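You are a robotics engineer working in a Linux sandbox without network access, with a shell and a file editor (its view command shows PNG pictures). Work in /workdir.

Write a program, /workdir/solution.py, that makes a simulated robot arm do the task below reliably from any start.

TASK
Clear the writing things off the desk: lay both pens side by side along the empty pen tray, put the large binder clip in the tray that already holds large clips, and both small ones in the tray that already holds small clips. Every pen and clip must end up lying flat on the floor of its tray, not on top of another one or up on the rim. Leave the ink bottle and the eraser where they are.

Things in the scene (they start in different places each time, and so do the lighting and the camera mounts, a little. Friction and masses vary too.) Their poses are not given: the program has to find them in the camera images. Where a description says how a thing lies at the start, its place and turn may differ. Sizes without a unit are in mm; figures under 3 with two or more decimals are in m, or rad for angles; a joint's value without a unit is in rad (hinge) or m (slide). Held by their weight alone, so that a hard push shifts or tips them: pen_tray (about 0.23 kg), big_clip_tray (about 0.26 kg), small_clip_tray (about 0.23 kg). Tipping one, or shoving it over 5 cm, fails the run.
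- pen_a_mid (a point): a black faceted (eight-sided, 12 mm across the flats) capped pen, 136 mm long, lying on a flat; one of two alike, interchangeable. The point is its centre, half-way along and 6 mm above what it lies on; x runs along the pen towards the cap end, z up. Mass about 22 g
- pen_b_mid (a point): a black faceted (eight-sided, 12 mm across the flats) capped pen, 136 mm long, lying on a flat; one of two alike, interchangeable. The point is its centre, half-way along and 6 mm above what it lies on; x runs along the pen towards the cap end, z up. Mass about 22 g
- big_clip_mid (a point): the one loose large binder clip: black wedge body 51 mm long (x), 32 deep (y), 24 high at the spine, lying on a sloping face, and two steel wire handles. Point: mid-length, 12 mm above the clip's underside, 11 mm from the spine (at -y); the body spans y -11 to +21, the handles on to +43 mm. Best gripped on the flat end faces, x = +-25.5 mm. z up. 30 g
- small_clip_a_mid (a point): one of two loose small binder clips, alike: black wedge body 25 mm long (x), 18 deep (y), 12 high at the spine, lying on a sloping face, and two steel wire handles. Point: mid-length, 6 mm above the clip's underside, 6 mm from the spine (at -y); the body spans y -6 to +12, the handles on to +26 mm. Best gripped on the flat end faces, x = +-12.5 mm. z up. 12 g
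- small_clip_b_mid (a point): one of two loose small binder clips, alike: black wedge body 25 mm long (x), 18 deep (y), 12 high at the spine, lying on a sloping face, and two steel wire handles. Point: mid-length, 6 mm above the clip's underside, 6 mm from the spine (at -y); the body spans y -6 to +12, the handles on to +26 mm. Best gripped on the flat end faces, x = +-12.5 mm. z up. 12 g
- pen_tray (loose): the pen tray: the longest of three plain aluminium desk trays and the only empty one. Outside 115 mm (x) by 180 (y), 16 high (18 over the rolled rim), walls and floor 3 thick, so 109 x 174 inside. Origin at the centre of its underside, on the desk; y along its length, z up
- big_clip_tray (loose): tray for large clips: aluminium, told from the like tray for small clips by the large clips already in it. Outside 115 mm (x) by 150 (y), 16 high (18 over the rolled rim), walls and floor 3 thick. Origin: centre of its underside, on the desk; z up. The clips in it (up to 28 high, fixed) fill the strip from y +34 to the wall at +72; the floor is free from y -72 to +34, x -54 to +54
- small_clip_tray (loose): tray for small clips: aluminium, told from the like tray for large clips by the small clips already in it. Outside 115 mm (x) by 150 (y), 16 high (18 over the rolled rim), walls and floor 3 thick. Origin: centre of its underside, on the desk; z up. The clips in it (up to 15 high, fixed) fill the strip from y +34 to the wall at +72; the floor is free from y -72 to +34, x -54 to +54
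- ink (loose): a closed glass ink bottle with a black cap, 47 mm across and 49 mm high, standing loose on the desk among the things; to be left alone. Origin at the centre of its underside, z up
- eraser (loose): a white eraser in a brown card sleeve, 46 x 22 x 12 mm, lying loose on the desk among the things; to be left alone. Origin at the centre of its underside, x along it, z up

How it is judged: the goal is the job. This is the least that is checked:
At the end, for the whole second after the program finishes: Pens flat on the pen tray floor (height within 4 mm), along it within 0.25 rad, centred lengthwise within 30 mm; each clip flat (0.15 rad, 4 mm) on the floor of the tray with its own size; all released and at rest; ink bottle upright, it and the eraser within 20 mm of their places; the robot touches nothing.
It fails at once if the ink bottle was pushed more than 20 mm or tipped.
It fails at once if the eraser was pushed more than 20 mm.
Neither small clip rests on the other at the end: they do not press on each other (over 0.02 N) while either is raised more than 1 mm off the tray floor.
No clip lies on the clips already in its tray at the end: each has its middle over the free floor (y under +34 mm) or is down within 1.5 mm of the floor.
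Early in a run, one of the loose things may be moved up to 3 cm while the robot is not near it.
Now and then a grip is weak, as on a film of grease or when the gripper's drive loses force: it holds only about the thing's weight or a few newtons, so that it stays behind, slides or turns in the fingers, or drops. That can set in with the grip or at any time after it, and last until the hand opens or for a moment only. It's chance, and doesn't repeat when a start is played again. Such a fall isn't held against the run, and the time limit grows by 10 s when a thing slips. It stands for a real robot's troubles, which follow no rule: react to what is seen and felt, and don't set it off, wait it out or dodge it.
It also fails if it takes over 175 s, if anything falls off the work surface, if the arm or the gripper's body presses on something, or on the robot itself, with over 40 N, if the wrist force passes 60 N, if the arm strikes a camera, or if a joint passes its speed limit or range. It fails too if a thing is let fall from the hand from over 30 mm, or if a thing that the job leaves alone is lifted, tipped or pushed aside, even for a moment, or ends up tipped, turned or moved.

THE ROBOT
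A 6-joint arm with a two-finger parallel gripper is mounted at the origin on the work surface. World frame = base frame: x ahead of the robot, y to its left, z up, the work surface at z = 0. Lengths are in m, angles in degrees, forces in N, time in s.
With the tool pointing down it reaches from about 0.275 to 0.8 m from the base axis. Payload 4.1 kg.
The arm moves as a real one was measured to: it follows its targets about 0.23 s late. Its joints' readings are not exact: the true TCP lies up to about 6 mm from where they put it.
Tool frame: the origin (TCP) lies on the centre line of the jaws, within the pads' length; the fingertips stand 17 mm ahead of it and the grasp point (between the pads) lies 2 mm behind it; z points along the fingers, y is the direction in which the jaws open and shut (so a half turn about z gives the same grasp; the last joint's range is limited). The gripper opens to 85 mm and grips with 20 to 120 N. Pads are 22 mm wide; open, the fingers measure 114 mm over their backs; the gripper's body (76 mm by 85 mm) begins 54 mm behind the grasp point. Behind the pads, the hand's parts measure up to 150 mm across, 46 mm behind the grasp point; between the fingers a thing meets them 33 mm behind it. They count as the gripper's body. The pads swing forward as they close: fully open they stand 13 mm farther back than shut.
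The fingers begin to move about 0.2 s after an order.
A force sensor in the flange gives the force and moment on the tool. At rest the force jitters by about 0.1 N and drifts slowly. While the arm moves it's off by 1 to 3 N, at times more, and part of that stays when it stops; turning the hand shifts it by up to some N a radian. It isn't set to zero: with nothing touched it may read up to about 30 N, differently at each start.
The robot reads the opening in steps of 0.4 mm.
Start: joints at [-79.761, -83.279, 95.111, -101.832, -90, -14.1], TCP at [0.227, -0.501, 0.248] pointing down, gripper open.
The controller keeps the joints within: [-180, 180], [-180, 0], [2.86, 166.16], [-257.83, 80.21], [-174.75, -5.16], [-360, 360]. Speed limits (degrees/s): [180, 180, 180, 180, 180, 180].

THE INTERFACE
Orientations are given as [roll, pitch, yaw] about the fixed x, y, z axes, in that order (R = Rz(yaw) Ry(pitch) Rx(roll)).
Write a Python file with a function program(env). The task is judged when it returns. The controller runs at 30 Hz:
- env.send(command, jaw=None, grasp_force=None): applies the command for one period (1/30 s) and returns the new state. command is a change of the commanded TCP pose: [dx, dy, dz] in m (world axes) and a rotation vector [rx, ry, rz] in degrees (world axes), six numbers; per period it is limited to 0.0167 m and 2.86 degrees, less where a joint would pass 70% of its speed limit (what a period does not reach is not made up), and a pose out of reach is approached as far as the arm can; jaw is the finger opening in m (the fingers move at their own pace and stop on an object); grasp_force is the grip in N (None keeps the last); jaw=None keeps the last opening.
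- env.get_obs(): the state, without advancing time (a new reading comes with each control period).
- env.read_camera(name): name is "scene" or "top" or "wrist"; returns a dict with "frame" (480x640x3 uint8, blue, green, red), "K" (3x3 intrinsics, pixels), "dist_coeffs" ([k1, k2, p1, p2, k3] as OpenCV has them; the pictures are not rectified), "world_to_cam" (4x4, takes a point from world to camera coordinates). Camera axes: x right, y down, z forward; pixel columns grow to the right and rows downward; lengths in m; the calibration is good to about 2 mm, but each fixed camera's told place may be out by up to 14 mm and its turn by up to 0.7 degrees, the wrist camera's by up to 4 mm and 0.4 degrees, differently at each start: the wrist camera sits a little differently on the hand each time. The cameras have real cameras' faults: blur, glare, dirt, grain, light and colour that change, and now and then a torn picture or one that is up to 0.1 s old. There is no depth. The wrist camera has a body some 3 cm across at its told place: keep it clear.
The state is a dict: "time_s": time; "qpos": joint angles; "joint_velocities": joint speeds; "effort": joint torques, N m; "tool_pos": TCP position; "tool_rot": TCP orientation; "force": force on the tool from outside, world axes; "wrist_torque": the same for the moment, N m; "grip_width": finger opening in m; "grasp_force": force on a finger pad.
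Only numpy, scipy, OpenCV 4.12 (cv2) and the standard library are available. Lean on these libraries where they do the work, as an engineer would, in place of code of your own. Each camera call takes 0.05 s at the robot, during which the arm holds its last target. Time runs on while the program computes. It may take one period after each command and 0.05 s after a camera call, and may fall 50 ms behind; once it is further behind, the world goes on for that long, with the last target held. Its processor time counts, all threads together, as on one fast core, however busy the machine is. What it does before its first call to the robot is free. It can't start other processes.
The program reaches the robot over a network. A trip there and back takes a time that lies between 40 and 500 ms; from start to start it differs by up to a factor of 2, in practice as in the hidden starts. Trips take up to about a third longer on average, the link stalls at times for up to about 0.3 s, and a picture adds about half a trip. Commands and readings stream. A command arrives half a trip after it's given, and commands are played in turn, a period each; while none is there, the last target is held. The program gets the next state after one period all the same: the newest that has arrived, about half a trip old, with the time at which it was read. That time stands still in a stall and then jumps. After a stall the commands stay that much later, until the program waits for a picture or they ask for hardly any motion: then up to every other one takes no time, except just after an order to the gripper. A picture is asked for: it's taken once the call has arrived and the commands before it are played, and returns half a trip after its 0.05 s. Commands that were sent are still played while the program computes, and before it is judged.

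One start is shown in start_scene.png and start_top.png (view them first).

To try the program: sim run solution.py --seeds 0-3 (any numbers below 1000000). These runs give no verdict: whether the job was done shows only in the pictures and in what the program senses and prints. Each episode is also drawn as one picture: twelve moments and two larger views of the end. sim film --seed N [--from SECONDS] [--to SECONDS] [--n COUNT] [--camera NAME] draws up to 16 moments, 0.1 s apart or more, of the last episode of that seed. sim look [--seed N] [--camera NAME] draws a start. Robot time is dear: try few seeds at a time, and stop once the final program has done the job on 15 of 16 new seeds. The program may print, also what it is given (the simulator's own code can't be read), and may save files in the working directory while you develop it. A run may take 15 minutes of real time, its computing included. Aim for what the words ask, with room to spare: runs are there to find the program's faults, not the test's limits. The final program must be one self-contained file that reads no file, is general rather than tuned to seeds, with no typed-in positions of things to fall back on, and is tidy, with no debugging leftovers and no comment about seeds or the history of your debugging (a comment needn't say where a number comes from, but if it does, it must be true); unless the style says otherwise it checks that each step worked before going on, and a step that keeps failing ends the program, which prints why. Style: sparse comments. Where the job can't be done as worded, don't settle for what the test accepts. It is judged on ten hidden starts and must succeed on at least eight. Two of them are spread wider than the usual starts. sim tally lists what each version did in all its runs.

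View /workdir/start_scene.png

View /workdir/start_top.png

```bash
cd /workdir; ls -la; sim --help; sim run --help; sim look --help; sim film --help; nproc; python3 -V
```

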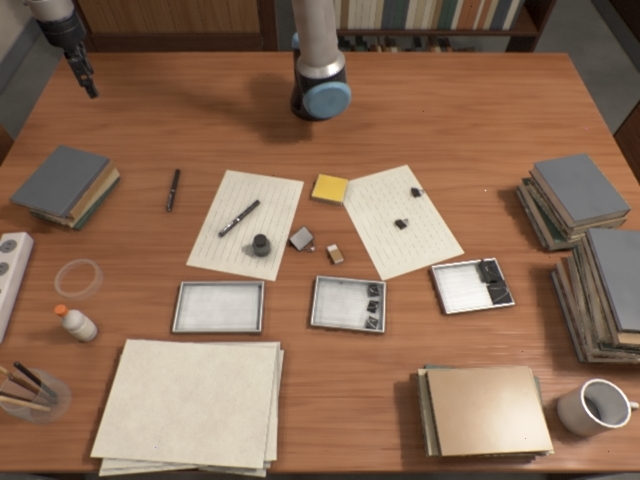

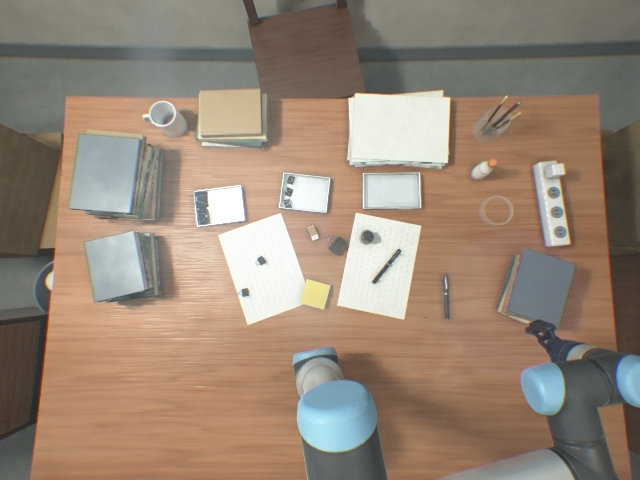

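```text
total 720
drwxr-xr-x  3 agent agent   4096 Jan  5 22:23 .
drwxr-xr-x 23 root  root    4096 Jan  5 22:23 ..
drwxr-xr-x  2 agent agent   4096 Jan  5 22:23 pics
-rw-r--r--  1 agent agent 360576 Jan  1  1970 start_scene.png
-rw-r--r--  1 agent agent 359824 Jan  1  1970 start_top.png
usage: sim [-h] {run,look,film,tally} ...

positional arguments:
  {run,look,film,tally}

options:
  -h, --help            show this help message and exit
usage: sim run [-h] [--seeds SEEDS] [--film] program

positional arguments:
  program

options:
  -h, --help     show this help message and exit
  --seeds SEEDS
  --film
usage: sim look [-h] [--seed SEED] [--camera CAMERA]

options:
  -h, --help       show this help message and exit
  --seed SEED
  --camera CAMERA
usage: sim film [-h] [--seed SEED] [--from START] [--to STOP] [--n N]
                [--camera CAMERA]

options:
  -h, --help       show this help message and exit
  --seed SEED
  --from START
  --to STOP
  --n N
  --camera CAMERA
4
Python 3.13.15
```

```bash
cd /workdir; for s in 1 2 3 4 5 6 7 8 9 10 11 12; do sim look --seed $s --camera top; done; sim look --seed 1 --camera wrist; sim look --seed 1; ls pics; python3 -c "import cv2,scipy,numpy;print(cv2.__version__,scipy.__version__,numpy.__version__)"; pip list 2>/dev/null
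```

```text
picture: /workdir/pics/look_1.png
picture: /workdir/pics/look_2.png
picture: /workdir/pics/look_3.png
picture: /workdir/pics/look_4.png
picture: /workdir/pics/look_5.png
picture: /workdir/pics/look_6.png
picture: /workdir/pics/look_7.png
picture: /workdir/pics/look_8.png
picture: /workdir/pics/look_9.png
picture: /workdir/pics/look_10.png
picture: /workdir/pics/look_11.png
picture: /workdir/pics/look_12.png
picture: /workdir/pics/look_13.png
picture: /workdir/pics/look_14.png
look_1.png
look_10.png
look_11.png
look_12.png
look_13.png
look_14.png
look_2.png
look_3.png
look_4.png
look_5.png
look_6.png
look_7.png
look_8.png
look_9.png
4.12.0 1.16.1 2.3.5
```

```bash
cd /workdir; python3 -c "
import cv2,numpy as np
im=[cv2.imread(f'pics/look_{i}.png') for i in range(1,13)]
print(im[0].shape)
im=[cv2.resize(i[110:370,130:530],None,fx=1.6,fy=1.6,interpolation=cv2.INTER_CUBIC) for i in im]
cv2.imwrite('m.png',np.vstack([np.hstack(im[i:i+3]) for i in range(0,12,3)]))"
```

View /workdir/m.png

View /workdir/pics/look_13.png

```text
(480, 640, 3)
```

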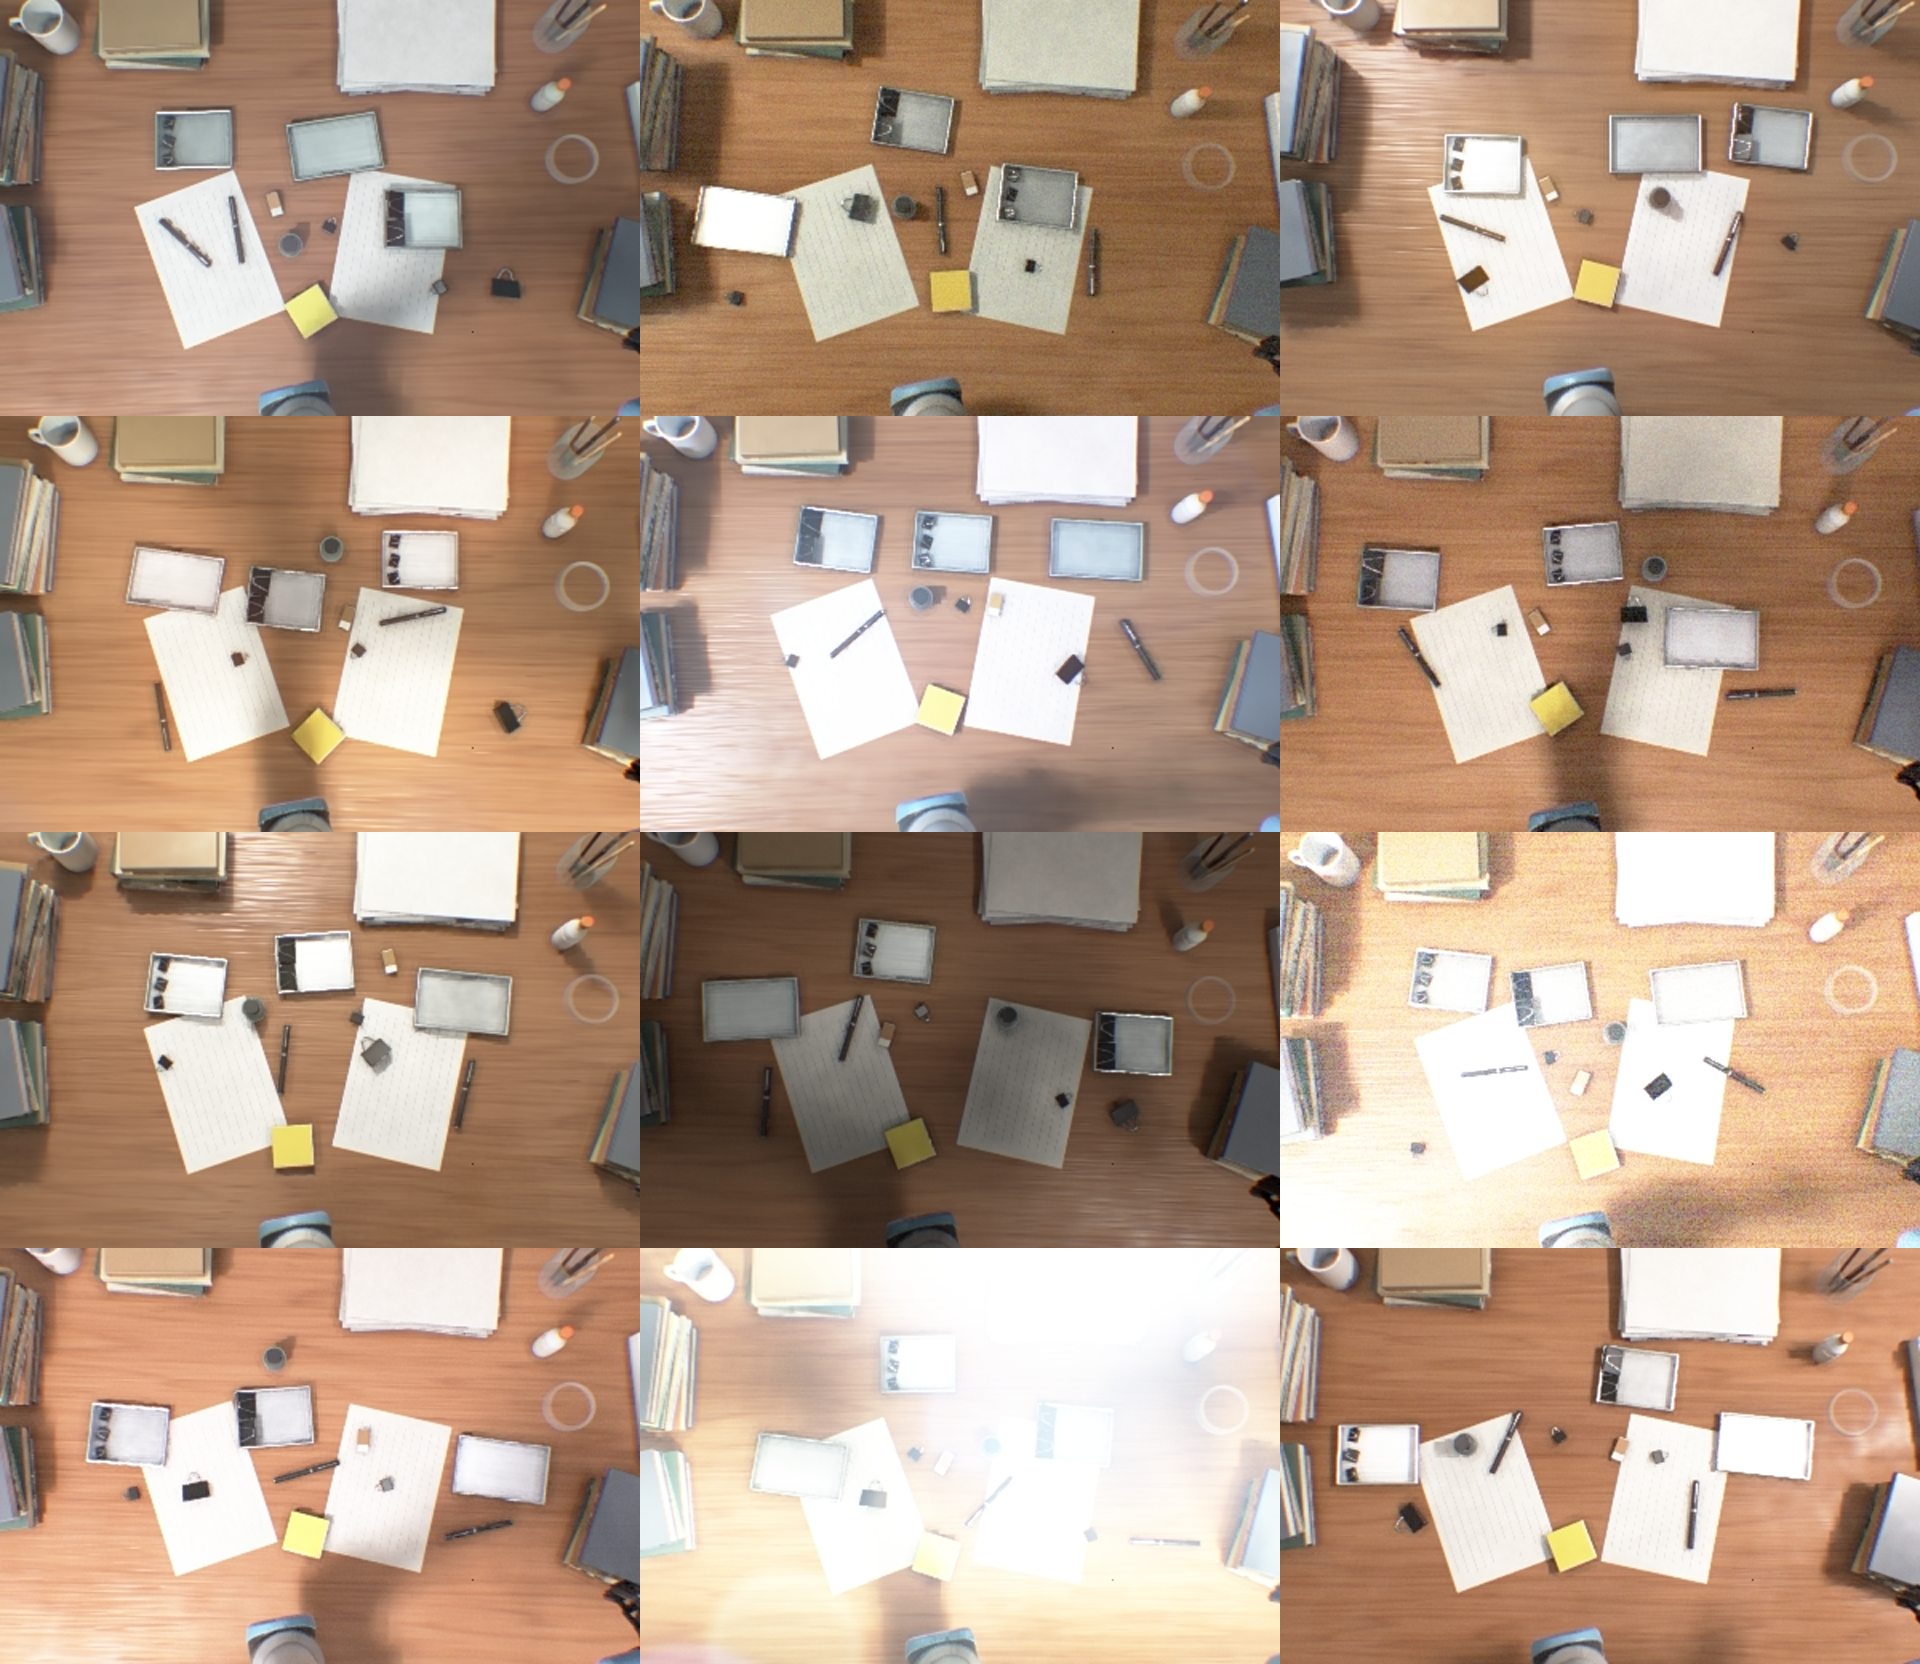

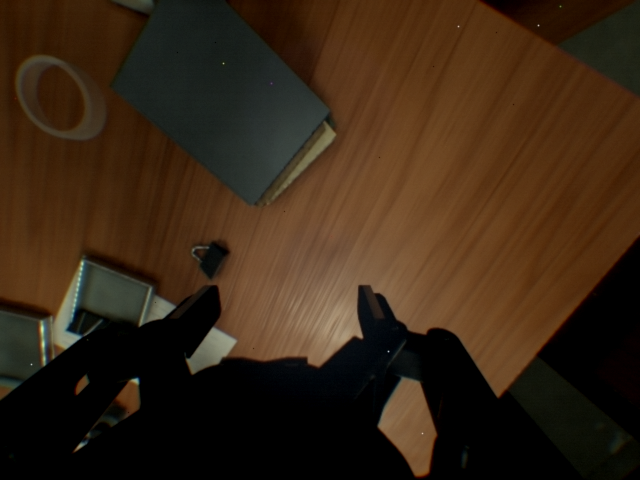

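```bash
cd /workdir; mkdir -p data; cat > p0.py <<'E'
import numpy as np
from scipy.spatial.transform import Rotation as R
def program(env):
    np.set_printoptions(precision=4,suppress=True,linewidth=150)
    o=env.get_obs(); print(o)
    T=np.eye(4);T[:3,:3]=R.from_euler('xyz',o['tool_rot'],degrees=True).as_matrix();T[:3,3]=o['tool_pos']
    for n in ['scene','top','wrist']:
        c=env.read_camera(n); print(n,c.keys(),c['K'],c['dist_coeffs'],np.linalg.inv(c['world_to_cam']),env.get_obs()['time_s'],sep='\n')
    print(np.linalg.inv(T)@np.linalg.inv(c['world_to_cam']))
    for i in range(50):
        o=env.send([0.005 if i<15 else 0,0,0,0,0,0],jaw=0.0 if i>3 else None)
        print(i,round(o['time_s'],3),np.array(o['tool_pos']),o['grip_width'],o['grasp_force'],np.array(o['force']))
E
sim run p0.py --seeds 1
```

```text
seed 1: ran (3.73 s)
  peaks (forces smoothed over 0.04 s; joint_speed as a share of its limit): {'wrist_N': 0.71, 'joint_speed': 0.08}
  printed:
    {'time_s': 0.0, 'qpos': array([ -79.7612,  -83.2787,   95.1115, -101.8322,  -90.0002,  -14.1003]), 'joint_velocities': array([-0.022 ,  0.0336, -0.0572, -0.0344,  0.0916,  0.0586]), 'effort': array([  0.0142, -28.1584, -22.6212,  -2.5116,   0.0176,   0.0128]), 'tool_pos': array([ 0.2267, -0.5011,  0.2483]), 'tool_rot': array([179.9999,   0.0005, -65.661 ]), 'force': array([ 0.7971, -5.8763, -2.5626]), 'wrist_torque': array([0.0196, 0.007 , 0.0036]), 'grasp_force': 0.0, 'grip_width': 0.08532000000000001}
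    scene
    dict_keys(['frame', 'K', 'dist_coeffs', 'world_to_cam'])
    [[434.21   0.   319.42]
     [  0.   433.64 237.98]
     [  0.     0.     1.  ]]
    [-0.0513  0.063  -0.0003  0.0013 -0.0217]
    [[-0.0046  0.8354 -0.5497  1.0266]
     [ 0.9999  0.0092  0.0056  0.0029]
     [ 0.0098 -0.5496 -0.8354  0.8191]
     [ 0.      0.      0.      1.    ]]
    0.175
    top
    dict_keys(['frame', 'K', 'dist_coeffs', 'world_to_cam'])
    [[377.7   0.  326.7]
     [  0.  377.7 238.5]
     [  0.    0.    1. ]]
    [0.0532 0.     0.     0.     0.    ]
    [[-0.0198 -0.9931  0.1152  0.3691]
     [-0.9998  0.0206  0.006   0.0008]
     [-0.0083 -0.1151 -0.9933  1.1939]
     [ 0.      0.      0.      1.    ]]
    0.4
    wrist
    dict_keys(['frame', 'K', 'dist_coeffs', 'world_to_cam'])
    [[231.4122   0.     322.0384]
     [  0.     231.5466 243.1217]
     [  0.       0.       1.    ]]
    [0. 0. 0. 0. 0.]
    [[-0.9115 -0.3949 -0.1147  0.2387]
     [-0.4112  0.8747  0.2563 -0.574 ]
     [-0.0009  0.2808 -0.9598  0.3749]
     [ 0.      0.      0.      1.    ]]
    0.6333
    [[-0.001  -0.9598 -0.2808  0.0714]
     [ 1.     -0.0007 -0.0011  0.0191]
     [ 0.0009 -0.2808  0.9598 -0.1266]
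     [ 0.      0.      0.      1.    ]]
    0 0.667 [ 0.2267 -0.5011  0.2483] 0.08532000000000001 0.0 [ 0.6554 -5.7927 -2.5274]
    1 0.683 [ 0.2267 -0.5011  0.2483] 0.08532000000000001 0.0 [ 0.9926 -5.6673 -2.6363]
    2 0.717 [ 0.2267 -0.5011  0.2483] 0.08532000000000001 0.0 [ 0.7451 -5.915  -2.4933]
    3 0.775 [ 0.2267 -0.5011  0.2483] 0.08532000000000001 0.0 [ 0.7497 -5.865  -2.7189]
    4 0.808 [ 0.2267 -0.5011  0.2483] 0.08532000000000001 0.0 [ 0.8284 -5.8682 -2.4853]
    5 0.825 [ 0.2267 -0.5011  0.2483] 0.08532000000000001 0.0 [ 0.5314 -5.9116 -2.5907]
    6 0.867 [ 0.2271 -0.5011  0.2483] 0.08532000000000001 0.0 [-0.0692 -5.8073 -2.6197]
    7 0.9 [ 0.2281 -0.5011  0.2483] 0.08532000000000001 0.0 [-0.0476 -5.4353 -2.4464]
    8 0.933 [ 0.2298 -0.5011  0.2483] 0.08532000000000001 0.0 [-0.663 -5.32  -2.803]
    9 0.967 [ 0.2321 -0.5012  0.2484] 0.08532000000000001 0.0 [ 0.2589 -5.386  -2.6464]
    10 0.992 [ 0.2342 -0.5012  0.2483] 0.08532000000000001 0.0 [ 0.2485 -5.7196 -2.4797]
    11 1.025 [ 0.2374 -0.5012  0.2483] 0.08532000000000001 0.0 [-0.2337 -5.889  -2.4775]
    12 1.058 [ 0.241  -0.5013  0.2483] 0.08532000000000001 0.0 [-0.448  -6.2392 -2.2454]
    13 1.083 [ 0.2439 -0.5013  0.2484] 0.08532000000000001 0.0 [-0.2275 -5.5245 -2.098 ]
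    14 1.117 [ 0.248  -0.5013  0.2484] 0.084135 0.0 [ 0.0423 -5.8341 -3.057 ]
    15 1.175 [ 0.2557 -0.5014  0.2484] 0.07663 0.0 [-0.4137 -5.5205 -3.4376]
    16 1.2 [ 0.2591 -0.5014  0.2484] 0.073075 0.0 [ 0.4292 -5.607  -2.8011]
    17 1.225 [ 0.2626 -0.5014  0.2484] 0.069915 0.0 [-0.1397 -5.5945 -2.3276]
    18 1.258 [ 0.2673 -0.5014  0.2484] 0.065175 0.0 [ 0.6668 -5.0394 -2.7605]
    19 1.292 [ 0.2721 -0.5015  0.2484] 0.060435 0.0 [ 0.4175 -5.6548 -1.459 ]
    20 1.333 [ 0.2781 -0.5015  0.2484] 0.054115 0.0 [ 1.6536 -5.9402 -1.9232]
    21 1.367 [ 0.2826 -0.5014  0.2484] 0.04898 0.0 [ 1.7017 -5.2921 -1.6121]
    22 1.408 [ 0.2874 -0.5014  0.2484] 0.042660000000000003 0.0 [ 1.906  -5.6495 -2.8002]
    23 1.442 [ 0.2905 -0.5014  0.2484] 0.037525 0.0 [ 2.3084 -5.3731 -3.1843]
    24 1.45 [ 0.2912 -0.5014  0.2484] 0.03634 0.0 [ 2.0485 -5.1981 -3.0184]
    25 1.467 [ 0.2925 -0.5013  0.2484] 0.033575 0.0 [ 1.5225 -5.1711 -3.1029]
    26 1.5 [ 0.2946 -0.5013  0.2484] 0.028045 0.0 [ 1.1491 -5.8852 -2.6538]
    27 1.567 [ 0.2975 -0.5012  0.2483] 0.01738 0.0 [ 1.1377 -5.3401 -2.9138]
    28 1.6 [ 0.2985 -0.5012  0.2483] 0.012245 0.0 [ 0.8137 -5.2015 -3.1948]
    29 1.642 [ 0.2994 -0.5012  0.2483] 0.005925 0.0 [ 0.7015 -5.0361 -2.6848]
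    30 1.667 [ 0.2999 -0.5011  0.2483] 0.001975 0.0 [ 0.6066 -5.4289 -2.7129]
    31 1.7 [ 0.3003 -0.5011  0.2483] 0.000395 0.0 [ 0.6811 -5.8086 -2.725 ]
    32 1.733 [ 0.3006 -0.5011  0.2483] 0.0 0.0 [ 0.8357 -5.4587 -2.5591]
    33 1.767 [ 0.3009 -0.5011  0.2483] 0.0 0.0 [ 0.612  -5.6924 -2.5745]
    34 1.8 [ 0.3011 -0.5011  0.2483] 0.0 0.0 [ 0.4144 -5.6697 -2.3551]
    35 1.833 [ 0.3012 -0.5011  0.2483] 0.0 0.0 [ 0.3267 -5.8089 -2.5701]
    36 1.875 [ 0.3014 -0.5011  0.2483] 0.0 0.0 [ 0.581  -5.6919 -2.6449]
    37 1.9 [ 0.3014 -0.5011  0.2483] 0.0 0.0 [ 0.6787 -5.7876 -2.574 ]
    38 1.933 [ 0.3015 -0.5011  0.2483] 0.0 0.0 [ 0.5959 -5.8757 -2.7734]
    39 1.967 [ 0.3015 -0.5011  0.2483] 0.0 0.0 [ 0.382  -5.6232 -2.4804]
    40 1.992 [ 0.3016 -0.5011  0.2483] 0.0 0.0 [ 0.4506 -5.6482 -2.5188]
    41 2.025 [ 0.3016 -0.5011  0.2483] 0.0 0.0 [ 0.4478 -5.7611 -2.465 ]
    42 2.067 [ 0.3016 -0.5011  0.2483] 0.0 0.0 [ 0.2635 -5.6564 -2.5091]
    43 2.1 [ 0.3016 -0.5011  0.2483] 0.0 0.0 [ 0.5412 -5.7081 -2.1939]
    44 2.142 [ 0.3016 -0.5011  0.2483] 0.0 0.0 [ 0.4561 -5.5095 -2.4467]
    45 2.175 [ 0.3017 -0.5011  0.2483] 0.0 0.0 [ 0.4673 -5.6027 -2.3851]
    46 2.208 [ 0.3017 -0.5011  0.2483] 0.0 0.0 [ 0.5124 -5.8187 -2.552 ]
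    47 2.233 [ 0.3017 -0.5011  0.2483] 0.0 0.0 [ 0.5203 -5.8526 -2.5786]
    48 2.267 [ 0.3017 -0.5011  0.2483] 0.0 0.0 [ 0.4988 -5.8448 -2.4704]
    49 2.3 [ 0.3017 -0.5011  0.2483] 0.0 0.0 [ 0.6405 -5.6397 -2.6314]
seed 1 drawn, picture: /workdir/pics/film_1_1.png
1 run
```

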